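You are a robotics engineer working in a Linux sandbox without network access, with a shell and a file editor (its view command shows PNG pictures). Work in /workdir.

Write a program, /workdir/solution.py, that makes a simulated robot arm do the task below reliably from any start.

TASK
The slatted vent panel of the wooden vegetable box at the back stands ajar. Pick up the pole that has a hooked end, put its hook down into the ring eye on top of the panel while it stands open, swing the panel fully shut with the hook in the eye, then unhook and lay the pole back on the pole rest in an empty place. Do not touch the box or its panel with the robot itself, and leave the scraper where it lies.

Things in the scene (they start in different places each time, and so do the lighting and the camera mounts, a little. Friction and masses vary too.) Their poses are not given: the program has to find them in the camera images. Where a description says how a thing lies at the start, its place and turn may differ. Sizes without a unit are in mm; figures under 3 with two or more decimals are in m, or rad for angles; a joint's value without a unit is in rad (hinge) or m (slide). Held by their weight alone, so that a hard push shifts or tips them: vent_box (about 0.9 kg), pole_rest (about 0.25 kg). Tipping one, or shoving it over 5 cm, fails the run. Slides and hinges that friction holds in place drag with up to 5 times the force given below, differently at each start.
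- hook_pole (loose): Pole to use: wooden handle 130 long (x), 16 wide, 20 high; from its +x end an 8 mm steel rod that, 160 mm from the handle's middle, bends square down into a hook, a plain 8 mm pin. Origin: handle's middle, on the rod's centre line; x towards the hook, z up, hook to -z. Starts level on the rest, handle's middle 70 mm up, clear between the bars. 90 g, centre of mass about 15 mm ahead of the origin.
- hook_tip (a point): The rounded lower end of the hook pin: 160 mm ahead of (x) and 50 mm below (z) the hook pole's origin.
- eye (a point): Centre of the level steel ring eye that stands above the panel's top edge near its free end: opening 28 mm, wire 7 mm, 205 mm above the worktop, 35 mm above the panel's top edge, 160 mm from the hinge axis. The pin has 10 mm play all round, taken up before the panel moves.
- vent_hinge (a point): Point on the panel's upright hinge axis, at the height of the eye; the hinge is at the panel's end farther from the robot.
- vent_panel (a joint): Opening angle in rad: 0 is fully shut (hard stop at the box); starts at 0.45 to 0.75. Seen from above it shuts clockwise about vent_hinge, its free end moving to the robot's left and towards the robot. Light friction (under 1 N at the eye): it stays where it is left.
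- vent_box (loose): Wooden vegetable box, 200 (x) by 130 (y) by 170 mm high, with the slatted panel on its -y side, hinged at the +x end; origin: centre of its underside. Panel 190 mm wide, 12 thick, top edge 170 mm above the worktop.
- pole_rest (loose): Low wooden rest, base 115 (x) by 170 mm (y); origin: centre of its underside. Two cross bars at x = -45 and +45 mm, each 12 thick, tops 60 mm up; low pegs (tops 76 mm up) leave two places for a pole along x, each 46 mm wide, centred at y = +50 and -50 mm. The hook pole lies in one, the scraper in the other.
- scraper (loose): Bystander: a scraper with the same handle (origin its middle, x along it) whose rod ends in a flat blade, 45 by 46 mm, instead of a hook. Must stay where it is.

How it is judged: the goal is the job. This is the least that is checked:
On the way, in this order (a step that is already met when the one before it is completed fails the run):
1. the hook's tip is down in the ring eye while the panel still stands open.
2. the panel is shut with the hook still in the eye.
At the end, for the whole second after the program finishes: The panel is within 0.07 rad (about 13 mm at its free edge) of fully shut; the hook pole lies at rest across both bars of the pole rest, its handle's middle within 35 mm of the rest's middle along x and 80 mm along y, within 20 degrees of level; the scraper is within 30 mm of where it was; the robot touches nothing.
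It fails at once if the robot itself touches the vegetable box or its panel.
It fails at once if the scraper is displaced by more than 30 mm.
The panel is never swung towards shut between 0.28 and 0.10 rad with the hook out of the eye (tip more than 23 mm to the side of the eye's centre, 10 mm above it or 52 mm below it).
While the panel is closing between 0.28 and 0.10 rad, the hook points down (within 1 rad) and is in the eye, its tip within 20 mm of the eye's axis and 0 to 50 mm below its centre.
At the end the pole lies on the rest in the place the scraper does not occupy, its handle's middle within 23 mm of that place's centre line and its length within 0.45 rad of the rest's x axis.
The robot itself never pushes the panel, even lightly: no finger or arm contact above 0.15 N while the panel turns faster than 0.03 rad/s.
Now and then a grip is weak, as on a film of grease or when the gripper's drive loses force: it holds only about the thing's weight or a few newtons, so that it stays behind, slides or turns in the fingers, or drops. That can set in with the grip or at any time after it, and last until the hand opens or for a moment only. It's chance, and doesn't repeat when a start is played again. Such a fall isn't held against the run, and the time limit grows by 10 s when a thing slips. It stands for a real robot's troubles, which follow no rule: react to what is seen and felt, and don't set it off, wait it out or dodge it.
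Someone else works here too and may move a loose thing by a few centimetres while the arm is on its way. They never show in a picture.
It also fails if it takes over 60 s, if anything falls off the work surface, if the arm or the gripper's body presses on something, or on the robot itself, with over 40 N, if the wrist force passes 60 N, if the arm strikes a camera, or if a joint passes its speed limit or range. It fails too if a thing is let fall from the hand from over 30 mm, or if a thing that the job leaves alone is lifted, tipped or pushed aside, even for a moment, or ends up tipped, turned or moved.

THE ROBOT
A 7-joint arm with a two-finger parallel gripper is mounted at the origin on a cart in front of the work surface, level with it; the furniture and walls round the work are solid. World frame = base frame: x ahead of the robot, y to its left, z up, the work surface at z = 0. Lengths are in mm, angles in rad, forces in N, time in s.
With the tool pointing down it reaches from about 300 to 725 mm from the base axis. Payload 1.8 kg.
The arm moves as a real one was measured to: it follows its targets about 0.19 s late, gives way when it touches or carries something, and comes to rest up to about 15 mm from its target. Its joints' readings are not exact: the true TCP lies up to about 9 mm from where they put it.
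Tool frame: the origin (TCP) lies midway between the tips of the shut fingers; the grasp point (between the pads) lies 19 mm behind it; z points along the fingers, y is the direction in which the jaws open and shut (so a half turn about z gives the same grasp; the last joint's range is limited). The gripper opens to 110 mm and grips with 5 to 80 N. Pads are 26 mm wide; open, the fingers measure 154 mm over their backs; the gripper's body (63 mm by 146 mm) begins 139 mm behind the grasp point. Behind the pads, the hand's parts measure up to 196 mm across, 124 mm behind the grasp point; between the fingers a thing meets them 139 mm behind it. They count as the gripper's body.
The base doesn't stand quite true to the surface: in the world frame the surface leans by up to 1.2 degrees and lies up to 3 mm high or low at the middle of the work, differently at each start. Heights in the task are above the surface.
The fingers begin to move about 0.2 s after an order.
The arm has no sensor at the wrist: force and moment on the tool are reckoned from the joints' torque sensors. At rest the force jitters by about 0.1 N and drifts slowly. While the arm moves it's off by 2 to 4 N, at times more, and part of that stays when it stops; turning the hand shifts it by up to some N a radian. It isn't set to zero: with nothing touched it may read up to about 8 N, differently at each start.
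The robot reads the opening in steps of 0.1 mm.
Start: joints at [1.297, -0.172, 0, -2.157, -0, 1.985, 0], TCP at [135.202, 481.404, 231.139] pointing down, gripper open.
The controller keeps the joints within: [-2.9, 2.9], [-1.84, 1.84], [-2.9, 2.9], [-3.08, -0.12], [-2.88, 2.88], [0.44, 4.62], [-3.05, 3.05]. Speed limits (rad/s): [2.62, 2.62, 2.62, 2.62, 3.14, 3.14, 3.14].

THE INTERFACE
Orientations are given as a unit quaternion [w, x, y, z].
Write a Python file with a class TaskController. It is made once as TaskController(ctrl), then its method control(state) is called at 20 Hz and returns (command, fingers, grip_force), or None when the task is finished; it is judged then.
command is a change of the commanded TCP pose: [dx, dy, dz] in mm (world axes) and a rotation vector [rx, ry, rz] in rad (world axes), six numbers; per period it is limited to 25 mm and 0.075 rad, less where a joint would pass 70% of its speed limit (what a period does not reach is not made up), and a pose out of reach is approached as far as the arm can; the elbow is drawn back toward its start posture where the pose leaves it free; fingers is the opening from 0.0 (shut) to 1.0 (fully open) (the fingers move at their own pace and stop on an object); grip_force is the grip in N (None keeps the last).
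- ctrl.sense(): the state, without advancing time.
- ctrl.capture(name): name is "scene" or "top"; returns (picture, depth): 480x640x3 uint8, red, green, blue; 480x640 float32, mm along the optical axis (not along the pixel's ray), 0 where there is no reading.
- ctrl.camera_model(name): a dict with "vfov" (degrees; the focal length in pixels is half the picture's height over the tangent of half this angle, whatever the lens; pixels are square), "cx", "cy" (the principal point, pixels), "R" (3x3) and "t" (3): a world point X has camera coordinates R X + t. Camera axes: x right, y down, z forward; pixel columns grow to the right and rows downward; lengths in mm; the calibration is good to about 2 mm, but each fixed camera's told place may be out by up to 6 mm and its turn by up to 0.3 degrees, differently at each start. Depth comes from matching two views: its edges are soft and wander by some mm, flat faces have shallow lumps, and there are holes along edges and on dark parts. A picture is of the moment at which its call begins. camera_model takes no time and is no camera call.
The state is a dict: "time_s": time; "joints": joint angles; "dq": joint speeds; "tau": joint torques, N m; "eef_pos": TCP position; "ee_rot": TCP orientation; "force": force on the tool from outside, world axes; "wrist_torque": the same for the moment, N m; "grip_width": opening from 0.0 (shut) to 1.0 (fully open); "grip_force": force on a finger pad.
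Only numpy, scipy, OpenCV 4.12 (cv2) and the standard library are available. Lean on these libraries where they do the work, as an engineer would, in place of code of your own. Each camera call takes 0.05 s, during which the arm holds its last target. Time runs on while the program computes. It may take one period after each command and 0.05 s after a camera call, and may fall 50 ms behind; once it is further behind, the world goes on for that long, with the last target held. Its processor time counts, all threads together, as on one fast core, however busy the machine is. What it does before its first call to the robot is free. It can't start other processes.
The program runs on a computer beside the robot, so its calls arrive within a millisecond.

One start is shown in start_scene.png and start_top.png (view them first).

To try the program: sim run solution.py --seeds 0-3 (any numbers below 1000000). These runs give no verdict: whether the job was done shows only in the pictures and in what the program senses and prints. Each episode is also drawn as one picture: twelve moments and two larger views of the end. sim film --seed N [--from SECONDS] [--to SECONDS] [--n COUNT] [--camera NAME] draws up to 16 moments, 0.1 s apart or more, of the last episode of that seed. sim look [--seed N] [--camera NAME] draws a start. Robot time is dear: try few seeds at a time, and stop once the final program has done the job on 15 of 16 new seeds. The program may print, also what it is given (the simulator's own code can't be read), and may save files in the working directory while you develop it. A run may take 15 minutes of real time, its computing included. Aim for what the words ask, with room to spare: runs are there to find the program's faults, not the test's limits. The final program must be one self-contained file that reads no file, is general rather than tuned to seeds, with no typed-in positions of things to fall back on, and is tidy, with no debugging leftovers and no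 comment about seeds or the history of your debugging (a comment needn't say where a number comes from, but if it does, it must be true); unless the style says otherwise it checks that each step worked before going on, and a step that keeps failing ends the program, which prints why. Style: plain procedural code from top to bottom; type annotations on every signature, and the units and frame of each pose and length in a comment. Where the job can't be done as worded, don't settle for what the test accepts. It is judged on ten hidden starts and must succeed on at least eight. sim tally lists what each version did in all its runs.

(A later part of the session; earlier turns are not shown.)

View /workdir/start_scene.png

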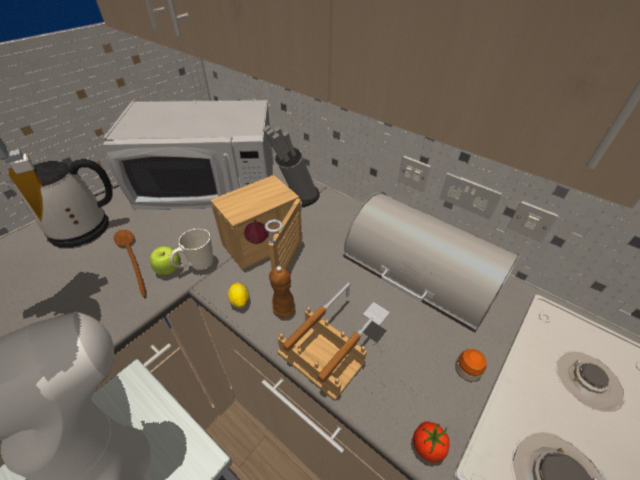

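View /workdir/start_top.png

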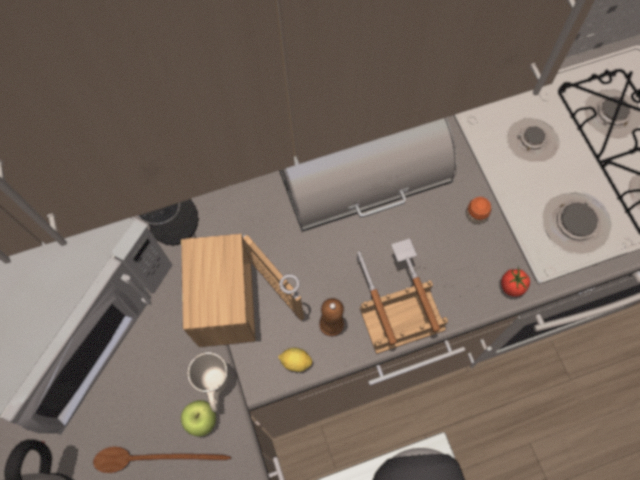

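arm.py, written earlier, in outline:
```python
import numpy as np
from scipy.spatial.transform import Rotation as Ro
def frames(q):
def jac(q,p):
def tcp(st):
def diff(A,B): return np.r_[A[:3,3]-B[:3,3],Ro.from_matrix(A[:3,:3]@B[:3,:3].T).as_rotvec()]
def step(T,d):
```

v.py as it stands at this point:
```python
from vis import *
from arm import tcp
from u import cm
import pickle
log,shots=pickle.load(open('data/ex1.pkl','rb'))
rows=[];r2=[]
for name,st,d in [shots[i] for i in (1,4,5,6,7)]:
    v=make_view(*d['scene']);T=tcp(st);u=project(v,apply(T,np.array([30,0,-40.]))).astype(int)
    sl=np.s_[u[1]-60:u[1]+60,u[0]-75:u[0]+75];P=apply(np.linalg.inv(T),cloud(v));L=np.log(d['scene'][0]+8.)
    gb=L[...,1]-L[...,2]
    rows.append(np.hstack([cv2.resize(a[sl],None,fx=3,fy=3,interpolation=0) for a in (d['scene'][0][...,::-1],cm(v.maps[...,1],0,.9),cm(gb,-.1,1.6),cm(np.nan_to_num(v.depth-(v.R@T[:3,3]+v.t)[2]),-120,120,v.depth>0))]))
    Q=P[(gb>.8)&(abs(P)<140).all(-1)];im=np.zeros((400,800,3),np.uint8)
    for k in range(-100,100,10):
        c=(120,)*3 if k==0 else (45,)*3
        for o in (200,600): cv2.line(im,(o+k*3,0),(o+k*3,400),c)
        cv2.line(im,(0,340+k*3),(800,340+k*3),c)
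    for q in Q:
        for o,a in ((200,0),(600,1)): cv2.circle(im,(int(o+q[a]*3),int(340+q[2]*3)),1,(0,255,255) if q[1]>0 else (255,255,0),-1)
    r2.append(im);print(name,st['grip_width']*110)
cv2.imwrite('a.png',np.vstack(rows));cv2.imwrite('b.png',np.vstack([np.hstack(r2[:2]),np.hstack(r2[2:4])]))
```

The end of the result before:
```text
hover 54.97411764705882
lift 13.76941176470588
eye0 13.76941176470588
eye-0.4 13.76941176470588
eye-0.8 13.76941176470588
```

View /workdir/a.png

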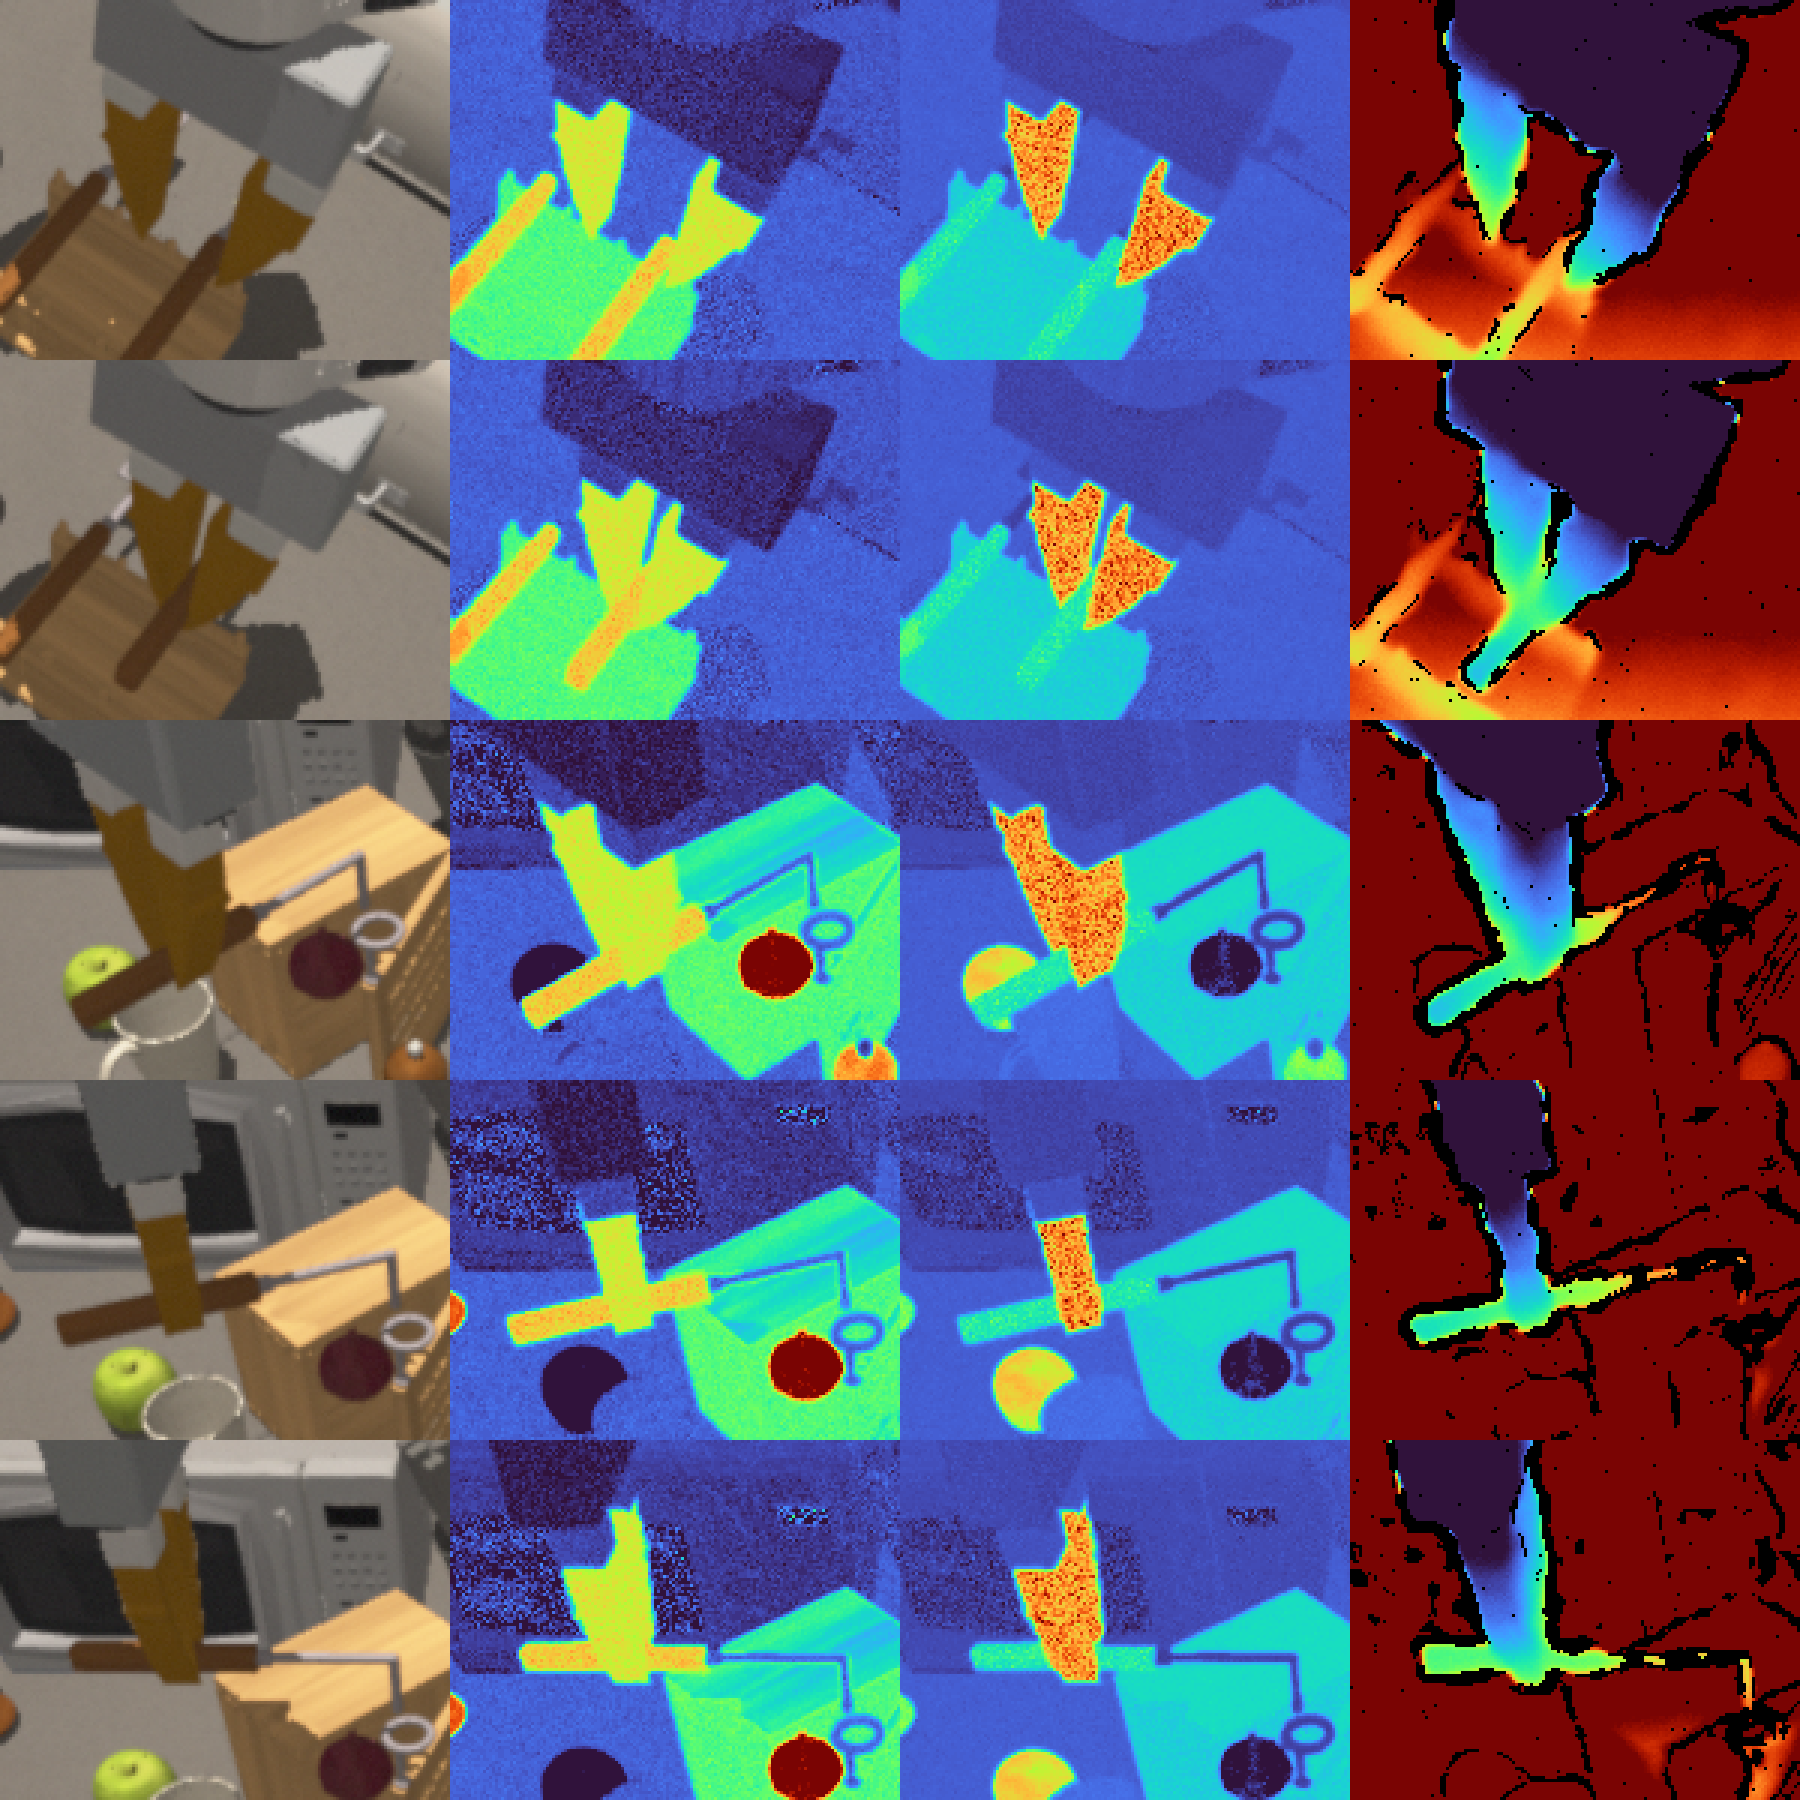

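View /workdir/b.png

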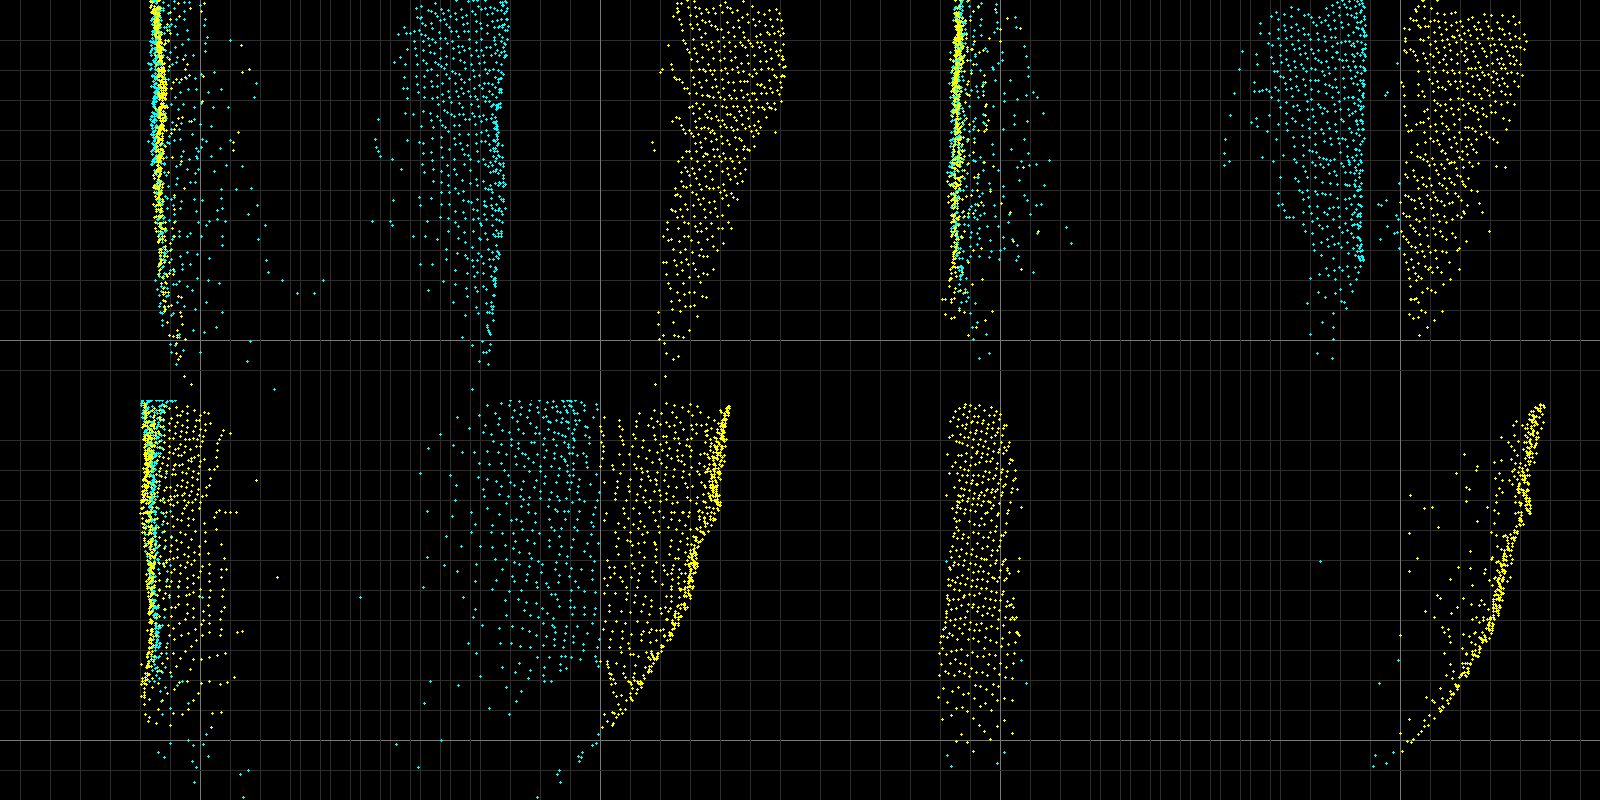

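```bash
cd /workdir; cat > part1.py <<'E'
"""Shut the vegetable box's vent panel with the hook pole and lay the pole back on its rest.

Units are mm, rad, N and s throughout. A pose is a 4x4 matrix that takes an object's own frame
(as the task describes it) to the world frame, unless its comment names another frame. Poses that
come from pictures are in the world frame as the scene camera tells it; the small offset from
there to the arm's joint readings is measured by looking at the fingers.
"""
from dataclasses import dataclass, field
from itertools import product
from typing import Any, Generator, NamedTuple, Sequence

import cv2
import numpy as np
from scipy import ndimage
from scipy.spatial import ConvexHull
from scipy.spatial.transform import Rotation

Array = np.ndarray
Vector = Sequence[float] | Array

# Sizes of the things, mm.
HOOK_TIP = np.array([160.0, 0.0, -50.0])    # pole frame
POLE_MASS_X = 15.0                          # centre of mass, pole frame
POLE_REST_HEIGHT = 70.0                     # handle's middle above the rest's underside
PLACE_Y = 50.0                              # the two places, rest frame
BOX_HEIGHT = 170.0
HINGE = np.array([95.0, -72.0, 205.0])      # hinge axis at the eye's height, box frame
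EYE_ARM = 160.0                             # hinge axis to the eye's centre
EYE_PLAY = 10.0                             # the pin's play in the eye
MAX_OPENING = 110.0
PAD_DEPTH = 19.0                            # grasp point behind the TCP


class JobFailed(Exception):
    """The job cannot go on; the message says why."""


# ---------------------------------------------------------------------------- poses

def pose(position: Vector = (0, 0, 0), turn: Vector = (0, 0, 0)) -> Array:
    """Pose from a position (mm) and a rotation vector (rad)."""
    result = np.eye(4)
    result[:3, :3] = cv2.Rodrigues(np.array(turn, float))[0]
    result[:3, 3] = position
    return result


def apply(frame: Array, points: Array) -> Array:
    """Points (mm) given in a frame, expressed in that frame's parent."""
    return points @ frame[:3, :3].T + frame[:3, 3]


def relative(frame: Array, other: Array) -> Array:
    """The pose `other`, expressed in `frame`."""
    return np.linalg.inv(frame) @ other


def difference(goal: Array, start: Array) -> Array:
    """Shift (mm) and rotation vector (rad), in the parent's axes, from one pose to another."""
    turn = Rotation.from_matrix(goal[:3, :3] @ start[:3, :3].T).as_rotvec()
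    return np.r_[goal[:3, 3] - start[:3, 3], turn]


def stepped(start: Array, step: Array) -> Array:
    """The pose that lies `step` (as given by `difference`) from `start`."""
    result = pose(turn=step[3:]) @ start
    result[:3, 3] = start[:3, 3] + step[:3]
    return result


def raised(start: Array, height: float) -> Array:
    """The same pose, `height` mm further up."""
    return pose((0, 0, height)) @ start


def heading(frame: Array) -> float:
    """Direction of a pose's x axis seen from above, rad."""
    return float(np.arctan2(frame[1, 0], frame[0, 0]))


def distance(first: Array, second: Array) -> float:
    """Distance between the origins of two poses, mm."""
    return float(np.linalg.norm(first[:3, 3] - second[:3, 3]))


# ---------------------------------------------------------------------------- models

WOOD, HANDLE, FINGER, STEEL = range(4)      # layers of View.colours


class Model(NamedTuple):
    """The look of a thing, in its own frame, mm."""
    colour: int                             # colour of the solids
    solids: list[Array]                     # corners of convex parts
    wires: list[Array]                      # centre lines of thin steel parts, as polylines


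def prism(xs: Vector, section: Sequence[Vector]) -> Array:
    """Corners of a (y, z) cross-section drawn out between two x values, mm."""
    return np.array([(x, y, z) for x in xs for y, z in section], float)


def block(xs: Vector, ys: Vector, zs: Vector) -> Array:
    """Corners of a cuboid with the given extents, mm."""
    return prism(xs, list(product(ys, zs)))


def finger_model(opening: float) -> Model:
    """The wedge-shaped ends of the fingers, tool frame, at an opening in mm."""
    section = [(0, 0), (FT, 0), (FB, -70), (0, -70)]
    return Model(FINGER, [prism((-13, 13), [(side * (opening / 2 + y), z) for y, z in section])
                          for side in (-1, 1)], [])

FT,FB=4,28
HANDLE_SOLID = np.vstack([block((-65, 65), (-8, 8), (-7, 7)), block((-65, 65), (-5, 5), (-10, 10))])
BARE_HANDLE = Model(HANDLE, [HANDLE_SOLID], [])
POLE = Model(HANDLE, [HANDLE_SOLID],
             [np.array([(72.0, 0, 0), (156, 0, 0)]), np.array([(160.0, 0, -6), (160, 0, -46)])])
BOX = Model(WOOD, [block((-100, 100), (-65, 65), (0, BOX_HEIGHT))], [])
REST = Model(WOOD, [block((-57.5, 57.5), (-85, 85), (0, 10)), block((-51, -39), (-85, 85), (10, 60)),
                    block((39, 51), (-85, 85), (10, 60))], [])
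RING = Model(STEEL, [], [np.array([(17.5 * np.cos(a), 17.5 * np.sin(a), 0)
                                   for a in np.linspace(0, 2 * np.pi, 25)])])


# ---------------------------------------------------------------------------- pictures

class View(NamedTuple):
    """One picture, ready for fitting."""
    camera: Array       # pose of the camera
    focal: float        # pixels
    centre: Array       # principal point, pixels
    colours: Array      # per pixel and colour: positive where the pixel has that colour
    depth: Array        # mm along the optical axis, NaN without a reading
    cloud: Array        # per pixel: world point, mm, NaN without a reading


def make_view(picture: Array, depth: Array, lens: dict[str, Any]) -> View:
    """Work out a picture's point cloud and its colour layers.

    The layers are logarithms of channel ratios, which shadows hardly change, taken against the
    grey of the worktop.
    """
    camera = np.eye(4)
    camera[:3, :3] = np.transpose(lens["R"])
    camera[:3, 3] = -camera[:3, :3] @ lens["t"]
    focal = depth.shape[0] / 2 / np.tan(np.radians(lens["vfov"]) / 2)
    centre = np.array([lens["cx"], lens["cy"]])
    depth = np.where(depth > 0, depth, np.nan)
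    rows, columns = np.indices(depth.shape, sparse=True)
    cloud = apply(camera, np.dstack([(columns - centre[0]) / focal * depth,
                                     (rows - centre[1]) / focal * depth, depth]))
    logs = np.log(picture.astype(np.float32) + 8)
    logs -= np.median(logs[::4, ::4][np.abs(cloud[::4, ::4, 2]) < 20], axis=0)
    red, green, blue = cv2.split(logs)
    finger = green - blue - 0.75
    colours = cv2.merge([np.minimum(red - blue - 0.25, 0.35),
                         1.5 * (red - green) - 0.4 - np.maximum(finger + 0.15, 0),
                         np.maximum(finger, -0.4),
                         blue - 0.7 * red])
    return View(camera, focal, centre, colours, depth, cloud)


def project(view: View, points: Array) -> Array:
    """Pixels at which world points (mm) appear."""
    local = (points - view.camera[:3, 3]) @ view.camera[:3, :3]
    return local[..., :2] / local[..., 2:] * view.focal + view.centre


def unhidden(view: View, points: Array) -> Array:
    """Which world points (mm) have nothing well in front of them."""
    columns, rows = project(view, points).T
    seen = ndimage.map_coordinates(view.depth, (rows, columns), order=0)
    return ~(seen < (points - view.camera[:3, 3]) @ view.camera[:3, 2] - 35)


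def dots(line: Array, spacing: float) -> Array:
    """Points every `spacing` mm along a polyline, each with its direction: rows of six."""
    steps = np.diff(line, axis=0)
    lengths = np.linalg.norm(steps, axis=1)
    ends = np.cumsum(lengths)
    marks = np.arange(spacing / 2, ends[-1], spacing)
    piece = np.searchsorted(ends, marks)
    directions = steps[piece] / lengths[piece, None]
    return np.c_[line[piece + 1] - directions * (ends[piece] - marks)[:, None], directions]


def outline(view: View, model: Model, place: Array) -> tuple[Array, Array, Array]:
    """Points on a model's silhouette and wires (own frame, mm), their normals and their colours.

    The normals are unit vectors in the picture and point out of the silhouette.
    """
    corners = [project(view, apply(place, solid)).astype(np.float32) for solid in model.solids]
    hulls = [cv2.convexHull(pixels, returnPoints=False).ravel() for pixels in corners]
    rims = []
    for index, (solid, hull) in enumerate(zip(model.solids, hulls)):
        rim = dots(solid[np.r_[hull, hull[0]]], 4.0)
        for other in set(range(len(hulls))) - {index}:
            polygon = corners[other][hulls[other]]
            rim = rim[[cv2.pointPolygonTest(polygon, pixel, True) < -1
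                       for pixel in project(view, apply(place, rim[:, :3])).tolist()]]
        rims.append(rim)
    rows = np.vstack(rims + [dots(wire, 3.0) for wire in model.wires])
    points, directions = rows[:, :3], rows[:, 3:]
    along = project(view, apply(place, points + directions)) - project(view, apply(place, points))
    normals = along[:, ::-1] * (1, -1) / np.linalg.norm(along, axis=1, keepdims=True)
    return points, normals, np.where(np.arange(len(rows)) < sum(map(len, rims)), model.colour, STEEL)


def contrast(view: View, pixels: Array, normals: Array, colours: Array) -> Array:
    """How clearly each outline point shows at each of its trial pixels (points x trials x 2).

    A solid shows as a step down from its own colour, a wire as a narrow ridge.
    """
    def across(offset: float) -> Array:
        where = (pixels + offset * normals[:, None]).astype(np.float32)
        layers = cv2.remap(view.colours, where, None, cv2.INTER_LINEAR, borderMode=cv2.BORDER_REPLICATE)
        return layers[np.arange(len(colours)), :, colours]

    inner, outer = across(-1), across(1)
    step = np.where(across(-2) > 0, inner - outer, 0)
    ridge = (inner + across(0) + outer) / 3
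    left, right = ridge - across(-3), ridge - across(3)
    return np.where(colours[:, None] == STEEL, 1.5 * (left + right) - np.abs(left - right), step)


def best_match(view: View, model: Model, trials: Sequence[Array]) -> Array:
    """The trial pose at which the model's outline shows best. The trials must be turned alike."""
    stack = np.array(trials)
    points, normals, colours = outline(view, model, stack[len(stack) // 2])
    placed = np.einsum("tij,pj->pti", stack[:, :3, :3], points) + stack[:, :3, 3]
    scores = np.clip(contrast(view, project(view, placed), normals, colours), -0.1, 0.25)
    return stack[scores.sum(axis=0).argmax()]


def edge_equations(view: View, model: Model, place: Array, reach: float) -> tuple[Array, Array, Array]:
    """Slopes, misses (pixels) and weights that draw the outline to edges within `reach` pixels.

    The unknowns are a shift and a turn in the model's frame, and a swelling of its silhouette.
    Hidden points are left out; those without an edge get no weight.
    """
    points, normals, colours = outline(view, model, place)
    pixels = project(view, apply(place, points))
    offsets = np.arange(-reach, reach + 0.1, 0.25)
    profiles = contrast(view, pixels[:, None] + offsets[:, None] * normals[:, None], normals, colours)
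    misses, strengths = offsets[profiles.argmax(axis=1)], profiles.max(axis=1)
    weights = np.minimum(strengths / 0.2, 1) * (strengths > 0.06) * (np.abs(misses) < reach)
    slopes = [((project(view, apply(place @ pose(nudge[:3], nudge[3:]), points)) - pixels) * normals)
              .sum(axis=1) / 1e-3 for nudge in 1e-3 * np.eye(6)]
    shown = unhidden(view, apply(place, points))
    return np.column_stack(slopes + [colours != STEEL])[shown], misses[shown], weights[shown]


def depth_equations(model: Model, place: Array, cloud: Array) -> tuple[Array, Array, Array]:
    """The same for drawing the solids' faces to world points (mm); 4 mm count as one pixel."""
    points = apply(np.linalg.inv(place), cloud)
    gaps, normals = np.full(len(points), np.inf), np.zeros_like(points)
    for solid in model.solids:
        faces = ConvexHull(solid).equations
        heights = points @ faces[:, :3].T + faces[:, 3]
        nearer = heights.max(axis=1) < gaps
        gaps[nearer], normals[nearer] = heights.max(axis=1)[nearer], faces[heights.argmax(axis=1)[nearer], :3]
    near = np.abs(gaps) < 10
    slopes = np.c_[normals, np.cross(points, normals), np.zeros(len(points))]
    return slopes[near] / 4, gaps[near] / 4, np.full(near.sum(), 150 / max(near.sum(), 150))


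def fit(view: View, model: Model, guess: Array, doubt: Vector, start: Array | None = None) -> tuple[Array, float]:
    """Refine a pose, and say what share of the model's unhidden outline was found.

    `doubt` is how far `guess` may be out along (mm) and about (rad) the model's own axes.
    """
    inside = ndimage.binary_erosion(view.colours[..., model.colour] > 0, iterations=2)
    cloud = view.cloud[inside] if model.solids else np.zeros((0, 3))
    cloud = cloud[np.linalg.norm(cloud - guess[:3, 3], axis=1) < 220]
    cloud = cloud[::len(cloud) // 2000 + 1]
    scale, state, place = np.r_[doubt, 0.3], np.zeros(7), guess
    for reach in (6, 4, 3, 2, 2):
        edges = edge_equations(view, model, place, reach)
        slopes, misses, trust = map(np.concatenate, zip(edges, depth_equations(model, place, cloud)))
        misses -= slopes[:, 6] * state[6] * scale[6]
        slopes, weights = slopes * scale, trust
        for _ in range(5):
            change = np.linalg.solve(slopes.T * weights @ slopes + np.eye(7), slopes.T * weights @ misses - state)
            left = misses - slopes @ change
            weights = trust / (1 + (4 * left / reach) ** 2)
        state += change
        place = guess @ pose(*np.split((state * scale)[:6], 2))
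    found = (edges[2] > 0) & (np.abs(left[:len(edges[2])]) < 1)
    return place, found.sum() / max(len(found), 20)


# ---------------------------------------------------------------------------- finding things

def find_worktop(view: View) -> Array:
    """Pose of the worktop: a frame on its surface, under the world origin, with z up from it."""
    points = view.cloud[::3, ::3].reshape(-1, 3)
    points = points[(np.abs(points[:, 2]) < 30) & (np.abs(np.hypot(*points[:, :2].T) - 550) < 200)]
    terms = np.c_[points[:, :2], np.ones(len(points))]
    on_plane = np.ones(len(points), bool)
    for band in (15, 10, 6, 5, 5):
        plane = np.linalg.lstsq(terms[on_plane], points[on_plane, 2], rcond=None)[0]
        on_plane = np.abs(terms @ plane - points[:, 2]) < band
    return pose((0, 0, plane[2]), (plane[1], -plane[0], 0))


def patches(mask: Array, cloud: Array, least: int) -> list[Array]:
    """The cloud's points in each connected patch of a mask that has at least `least` pixels."""
    _, labels, stats, _ = cv2.connectedComponentsWithStats(mask.astype(np.uint8))
    large = np.flatnonzero(stats[1:, cv2.CC_STAT_AREA] >= least) + 1
    return [cloud[(labels == label) & np.isfinite(cloud[..., 2])] for label in large]


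def footprint(points: Array) -> tuple[Array, float, float]:
    """Smallest rectangle round points seen from above: pose (x along it, ahead), length, width."""
    middle, sides, degrees = cv2.minAreaRect(points[:, :2].astype(np.float32))
    angle = np.radians(degrees + (90 if sides[0] < sides[1] else 0))
    return pose((*middle, 0), (0, 0, (angle + np.pi / 2) % np.pi - np.pi / 2)), max(sides), min(sides)


def shifts(guess: Array, reach: float, spacing: float) -> list[Array]:
    """Poses on a grid in the guess's own xy plane, out to `reach` mm."""
    marks = np.arange(-reach, reach + 0.1, spacing)
    return [guess @ pose((x, y, 0)) for x, y in product(marks, marks)]
E
cat > t2.py <<'E'
from part1 import *
import part1,pickle,time
from arm import tcp
np.set_printoptions(precision=1,suppress=True,linewidth=200)
def p6(T): return np.r_[T[:3,3],np.degrees(Rotation.from_matrix(T[:3,:3]).as_rotvec())]
def draw(im,v,model,T,z,o,col=(0,255,0)):
    P,n,K=outline(v,model,T)
    for p in (project(v,apply(T,P))+.5-o)*z: cv2.circle(im,(int(p[0]),int(p[1])),1,col,-1)
if __name__=='__main__':
  log,shots=pickle.load(open('data/ex1.pkl','rb'))
  V=[(n,st,make_view(*d['scene']),d['scene'][0]) for n,st,d in shots[1:10]]
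  for ft,fb in ((4,28),(6,28),(4,32),(6,32),(8,32),(6,36)):
    part1.FT,part1.FB=ft,fb;print(ft,fb,np.array([fit(v,finger_model(st['grip_width']*110),tcp(st),(6,6,6,.005,.005,.005))[1] for n,st,v,_ in V])*100)
  part1.FT,part1.FB=6,32
  ims=[]
  for n,st,v,pic in V:
    T=tcp(st);m=finger_model(st['grip_width']*110);t0=time.time();F,q=fit(v,m,T,(6,6,6,.005,.005,.005));t0=time.time()-t0
    g=F@pose((-12,0,-19),(np.pi,0,0));P,q2=fit(v,POLE,g,(6,1,6,.01,.05,.01));P2,q3=fit(v,POLE,g,(6,6,6,.01,.05,.01))
    print(n,F[:3,3]-T[:3,3],round(q,2),p6(relative(g,P)),round(q2,2),p6(relative(g,P2)),round(t0,3))
    o=project(v,apply(T,np.array([30,0,-30.]))).astype(int)-[70,55];im=cv2.resize(pic[o[1]:o[1]+110,o[0]:o[0]+150],None,fx=4,fy=4,interpolation=2)
    draw(im,v,m,F,4,o);draw(im,v,POLE,P,4,o,(0,255,255));ims.append(im)
  cv2.imwrite('a.png',np.vstack([np.hstack(ims[i:i+3]) for i in (0,3,6)])[...,::-1])
E
python3 t2.py
```

View /workdir/a.png

```text
4 28 [49.5 47.4 54.1 49.  42.6 56.2 64.4 33.9 45.4]
6 28 [46.5 52.6 56.1 57.1 43.3 65.6 69.  34.4 45.4]
4 32 [50.  55.7 54.1 47.5 72.1 48.6 64.4 30.3 54.6]
6 32 [60.  55.6 57.1 51.  72.1 54.3 66.1 36.8 51.5]
8 32 [53.5 58.2 58.6 51.  72.6 57.9 61.7 40.  59.6]
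6 36 [51.5 67.3 58.7 44.6 58.1 54.1 58.3 64.8 57. ]
hover [-2.   5.2  8.8] 0.6 [ 0.  -0.9 -8.3 -0.   2.8 -0.4] 0.09 [-0.  -4.5 -1.1 -0.   0.3 -0. ] 0.01
down [-4.6  4.6 10.9] 0.56 [-0.8 -2.1  0.8 -0.1 -1.2  0.2] 0.06 [-1.  -8.9  1.5  0.1 -1.1 -0.4] 0.015
closed [-3.2  5.7 12.9] 0.57 [-2.8 -2.9  1.1  0.  -0.9  0.5] 0.74 [-3.1 -4.   1.2  0.1 -0.7 -0. ] 0.015
lift [-2.8  7.2 12.1] 0.51 [-3.3 -3.3 -1.1  0.1  0.1  0.5] 0.66 [-3.6 -4.5 -1.1  0.1  0.2  0.1] 0.012
eye0 [-5.6  0.3 11.5] 0.72 [-7.1 -4.6 -6.2 -0.  -0.1  0.3] 0.77 [-8.7 -6.6 -4.7  0.1 -0.3  0.2] 0.011
eye-0.4 [-9.5 -2.1 11.8] 0.54 [-0.7 -4.1 -7.6  0.   0.3  0.5] 0.79 [-1.1 -6.  -6.4  0.1  0.2  0.6] 0.009
eye-0.8 [-10.3  -2.4  13.5] 0.66 [  0.2  -4.7 -10.9   0.    0.4   0.4] 0.65 [ 0.5 -7.2 -9.4  0.   0.1  0.1] 0.01
eye0.4 [-2.7  5.5  9.8] 0.37 [-5.7 -5.1 -3.6 -0.   1.2  1.1] 0.62 [-8.2 -7.6 -1.4  0.2  0.3  1. ] 0.012
back [-3.4  6.8 14.6] 0.52 [-4.1 -3.3 -0.5  0.1 -1.3  0.5] 0.68 [-4.  -4.6 -0.4  0.1 -1.2  0. ] 0.012
```

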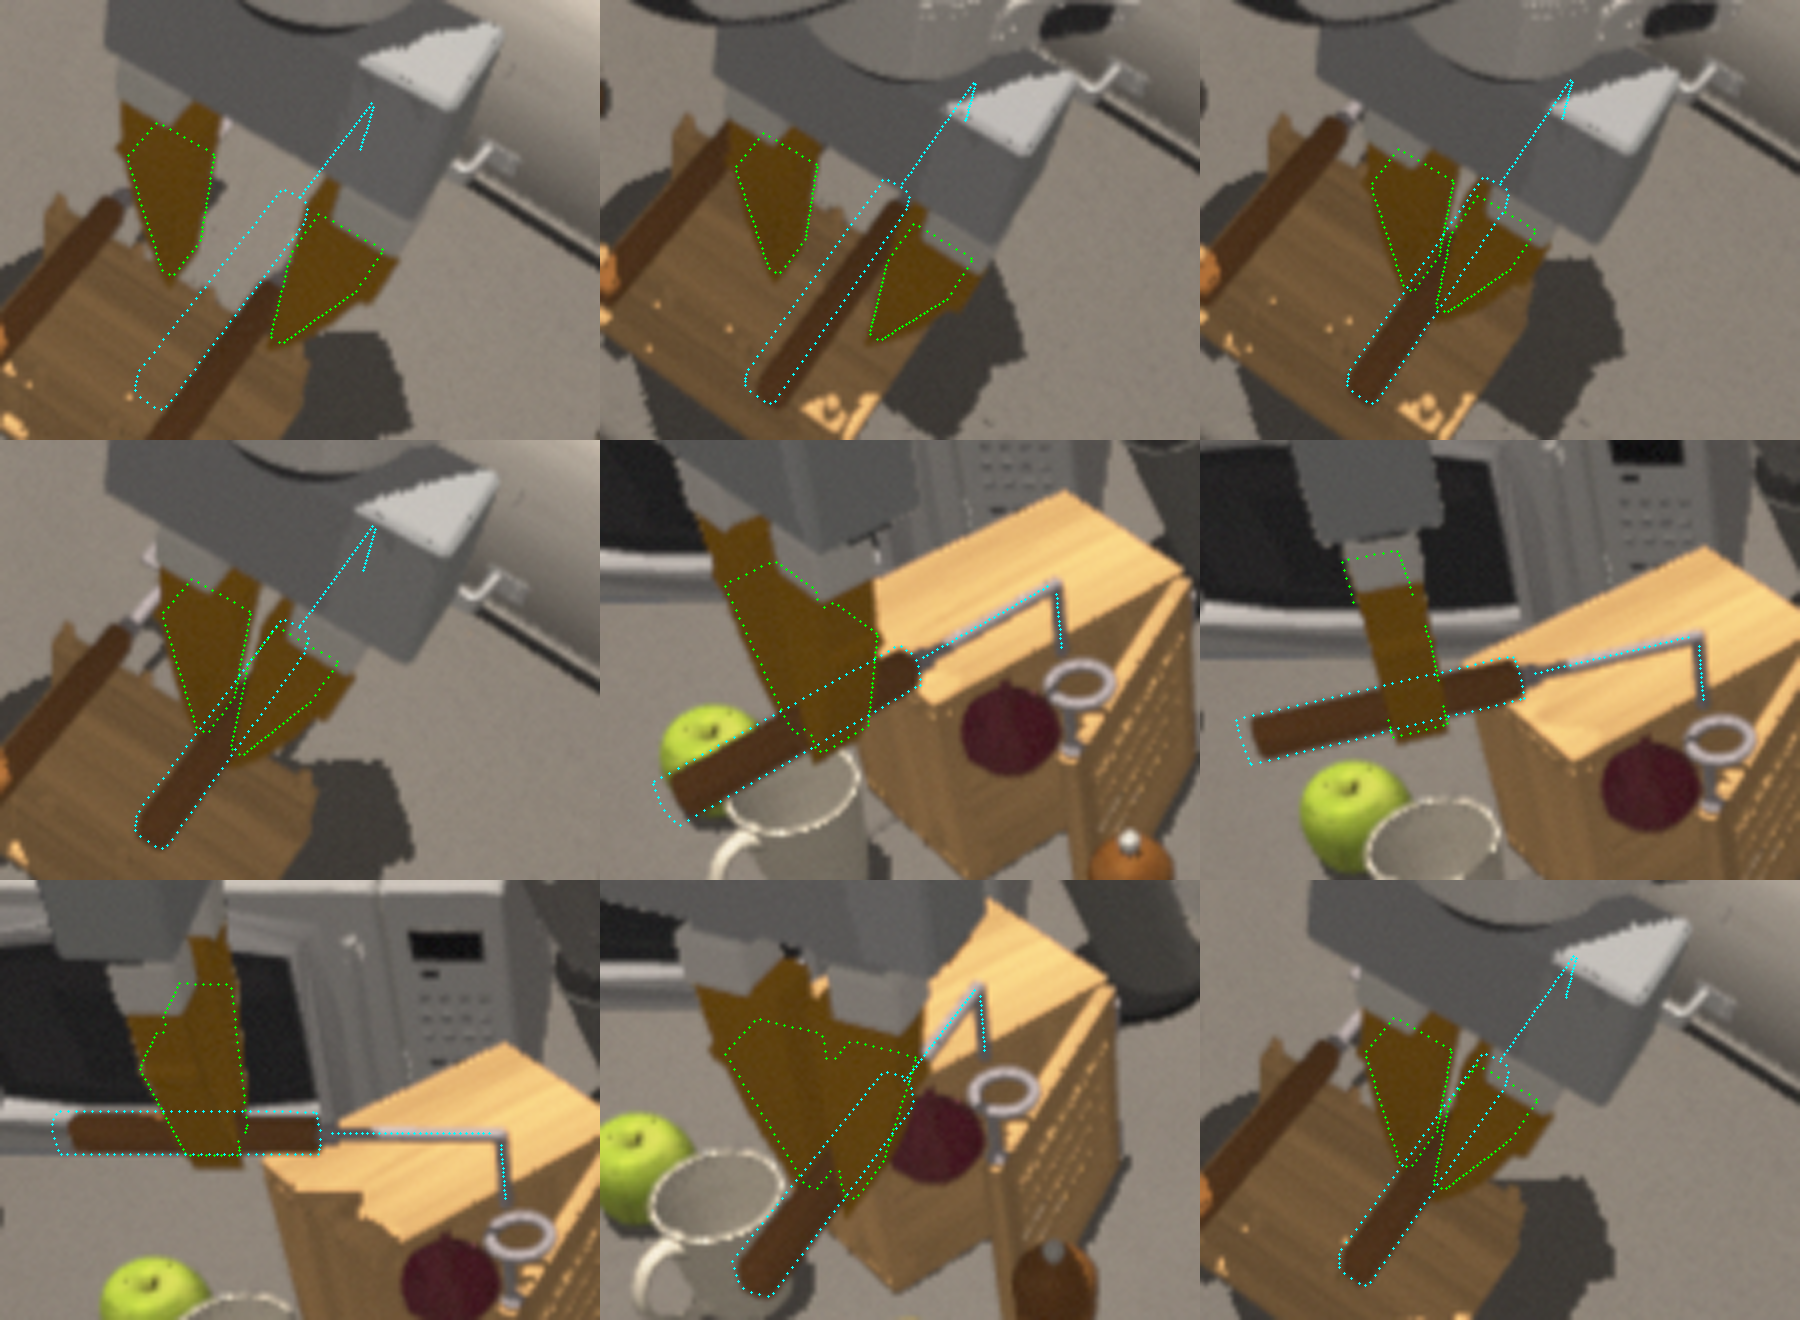

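```bash
cd /workdir; python3 - <<'E'
s=open('part1.py').read()
s=s.replace("""    wires: list[Array]                      # centre lines of thin steel parts, as polylines
""","""    wires: list[Array]                      # centre lines of thin steel parts, as polylines
    cut: float = -np.inf                    # z at which the model ends though the thing goes on
""")
s=s.replace("""    section = [(0, 0), (FT, 0), (FB, -70), (0, -70)]
""","""    section = [(0, 0), (FP[0], 0), (FP[1], -20), (FP[2], -45), (FP[3], -70), (0, -70)]
""").replace("for side in (-1, 1)], [])","for side in (-1, 1)], [], cut=-70)").replace("FT,FB=4,28","FP=[5,15,26,35,13,0]").replace("prism((-13, 13), [(side * (opening / 2 + y)","prism((-FP[4], FP[4]), [(side * (opening / 2 + FP[5]+y)")
s=s.replace("""        for other in set(""","""        rim = rim[rim[:, 2] > model.cut + 1]
        for other in set(""").replace("near = np.abs(gaps) < 10","near = (np.abs(gaps) < 10) & (points[:, 2] > model.cut + 10)")
open('part1.py','w').write(s)
E
cat > t3.py <<'E'
from t2 import *
from scipy.optimize import minimize
log,shots=pickle.load(open('data/ex1.pkl','rb'))
V=[(n,st,make_view(*d['scene']),d['scene'][0]) for n,st,d in shots[1:11]]
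D=(6,6,6,.005,.005,.005)
def fits(): return [fit(v,finger_model(st['grip_width']*110),tcp(st),D) for n,st,v,_ in V]
for rnd in range(5):
    F=fits();print(np.array(part1.FP),np.array([f[1] for f in F])*100)
    cl=[v.cloud[ndimage.binary_erosion(v.colours[...,FINGER]>0,iterations=2)] for n,st,v,_ in V]
    cl=[c[np.linalg.norm(c-f[0][:3,3],axis=1)<120] for c,f in zip(cl,F)]
    def cost(p):
        part1.FP=list(p);c=0
        for (n,st,v,_),f,C in zip(V,F,cl):
            m=finger_model(st['grip_width']*110);J,e,w=edge_equations(v,m,f[0],3);J2,e2,w2=depth_equations(m,f[0],C)
            J=np.r_[J,J2][:,:3];e=np.r_[e,e2];w=np.r_[w,w2];ww=w
            for _ in range(3):
                r=e-J@np.linalg.solve(J.T*ww@J,J.T*ww@e);ww=w/(1+r*r*2)
            c+=(w*np.log1p(r*r*2)).sum()/w.sum()
        return c
    p=np.array(part1.FP,float);part1.FP=list(minimize(cost,p,method='Nelder-Mead',options=dict(maxfev=150,initial_simplex=np.vstack([p,p+1.5*np.eye(6)]))).x)
ims=[]
for (n,st,v,pic),(F,q) in zip(V,fits()):
    T=tcp(st);m=finger_model(st['grip_width']*110)
    g=F@pose((-12,0,-19),(np.pi,0,0));P,q2=fit(v,POLE,g,(6,1,6,.01,.05,.01));P2,q3=fit(v,POLE,g,(6,6,6,.01,.05,.01))
    print(n,F[:3,3]-T[:3,3],round(q,2),p6(relative(g,P)),round(q2,2),p6(relative(g,P2)),P2[:3,3])
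    o=project(v,apply(T,np.array([30,0,-30.]))).astype(int)-[70,55];im=cv2.resize(pic[o[1]:o[1]+110,o[0]:o[0]+150],None,fx=4,fy=4,interpolation=2)
    draw(im,v,m,F,4,o);draw(im,v,POLE,P,4,o,(0,255,255));ims.append(im)
cv2.imwrite('a.png',np.vstack([np.hstack(ims[i:i+3]) for i in (0,3,6)])[...,::-1])
E
python3 t3.py
```

View /workdir/a.png

```text
[ 5 15 26 35 13  0] [85.2 93.8 85.2 74.1 72.5 55.6 64.  83.6 71.6 91.4]
[ 5.8 16.8 26.4 33.9 11.5  0.6] [95.  96.2 87.5 87.5 74.5 71.4 83.7 78.2 85.  96.2]
[ 5.9 16.9 26.6 34.1 11.   0.5] [95.  96.2 87.5 88.8 80.4 75.8 85.4 77.2 81.2 95. ]
[ 6.  17.1 27.  33.8 11.   0.4] [95.  96.2 88.8 86.2 82.4 72.7 89.6 75.4 81.2 96.2]
[ 6.3 17.2 26.8 34.  11.   0.4] [95.  97.5 88.8 88.8 80.4 75.8 83.3 77.2 81.2 93.8]
hover [-3.1  5.2  8.1] 0.95 [ 0.  -0.9 -7.7 -0.   2.5 -0.4] 0.1 [-0.  -4.5 -1.1 -0.   0.3 -0. ] [ 448.9 -252.4  148.2]
down [-4.7  5.1  6.9] 0.98 [ 0.8 -0.5  0.9 -0.  -0.  -0.1] 0.08 [-0.7 -9.5  5.4  0.1 -0.8 -0.4] [ 444.3 -253.9   80.9]
closed [-4.4  4.6  6.9] 0.89 [-1.6 -2.2  6.9  0.1 -0.6  0.4] 0.72 [-2.  -3.1  7.1  0.1 -0.5  0. ] [ 444.3 -250.1   82.5]
lift [-4.3  5.8  7.3] 0.89 [-2.2 -2.6  3.6  0.1  0.2  0.4] 0.74 [-2.3 -3.6  3.6  0.1  0.4  0. ] [ 442.9 -250.3  143.5]
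eye0 [-5.2  5.2  6.1] 0.76 [  1.4   1.9 -12.2   0.1  -0.6   0.3] 0.8 [  2.    2.3 -12.5   0.1  -0.5   0.4] [341.2  61.6 271.6]
eye-0.4 [-5.3  3.5  4.2] 0.7 [ 0.8  1.7 -9.8  0.1  0.   0.4] 0.86 [  0.8   2.1 -10.1   0.1   0.1   0.4] [355.6 124.8 274.1]
eye-0.8 [-6.1  3.6  3.5] 0.81 [  0.2   0.4 -10.3   0.   -0.2  -0.1] 0.77 [  0.1   0.6 -10.5   0.   -0.1  -0.1] [389.3 173.3 274.4]
eye0.4 [-3.4  6.6  6.4] 0.75 [  3.1   0.8 -12.9   0.1  -1.1   0.3] 0.78 [  3.2   0.9 -13.    0.1  -1.    0.4] [354.5  -0.5 273.7]
back [-4.2  5.8  7.8] 0.81 [-3.2 -2.8  6.2  0.1 -1.2  0.4] 0.76 [-3.2 -3.8  6.3  0.1 -1.   0.1] [ 442.3 -249.3  126.7]
end [-3.8  6.8  5.6] 0.95 [ 0.  -0.3 -3.4  0.   1.1 -0.2] 0.12 [-0.  -1.9 -0.5 -0.   0.1 -0. ] [ 443.8 -246.8  193.9]
```

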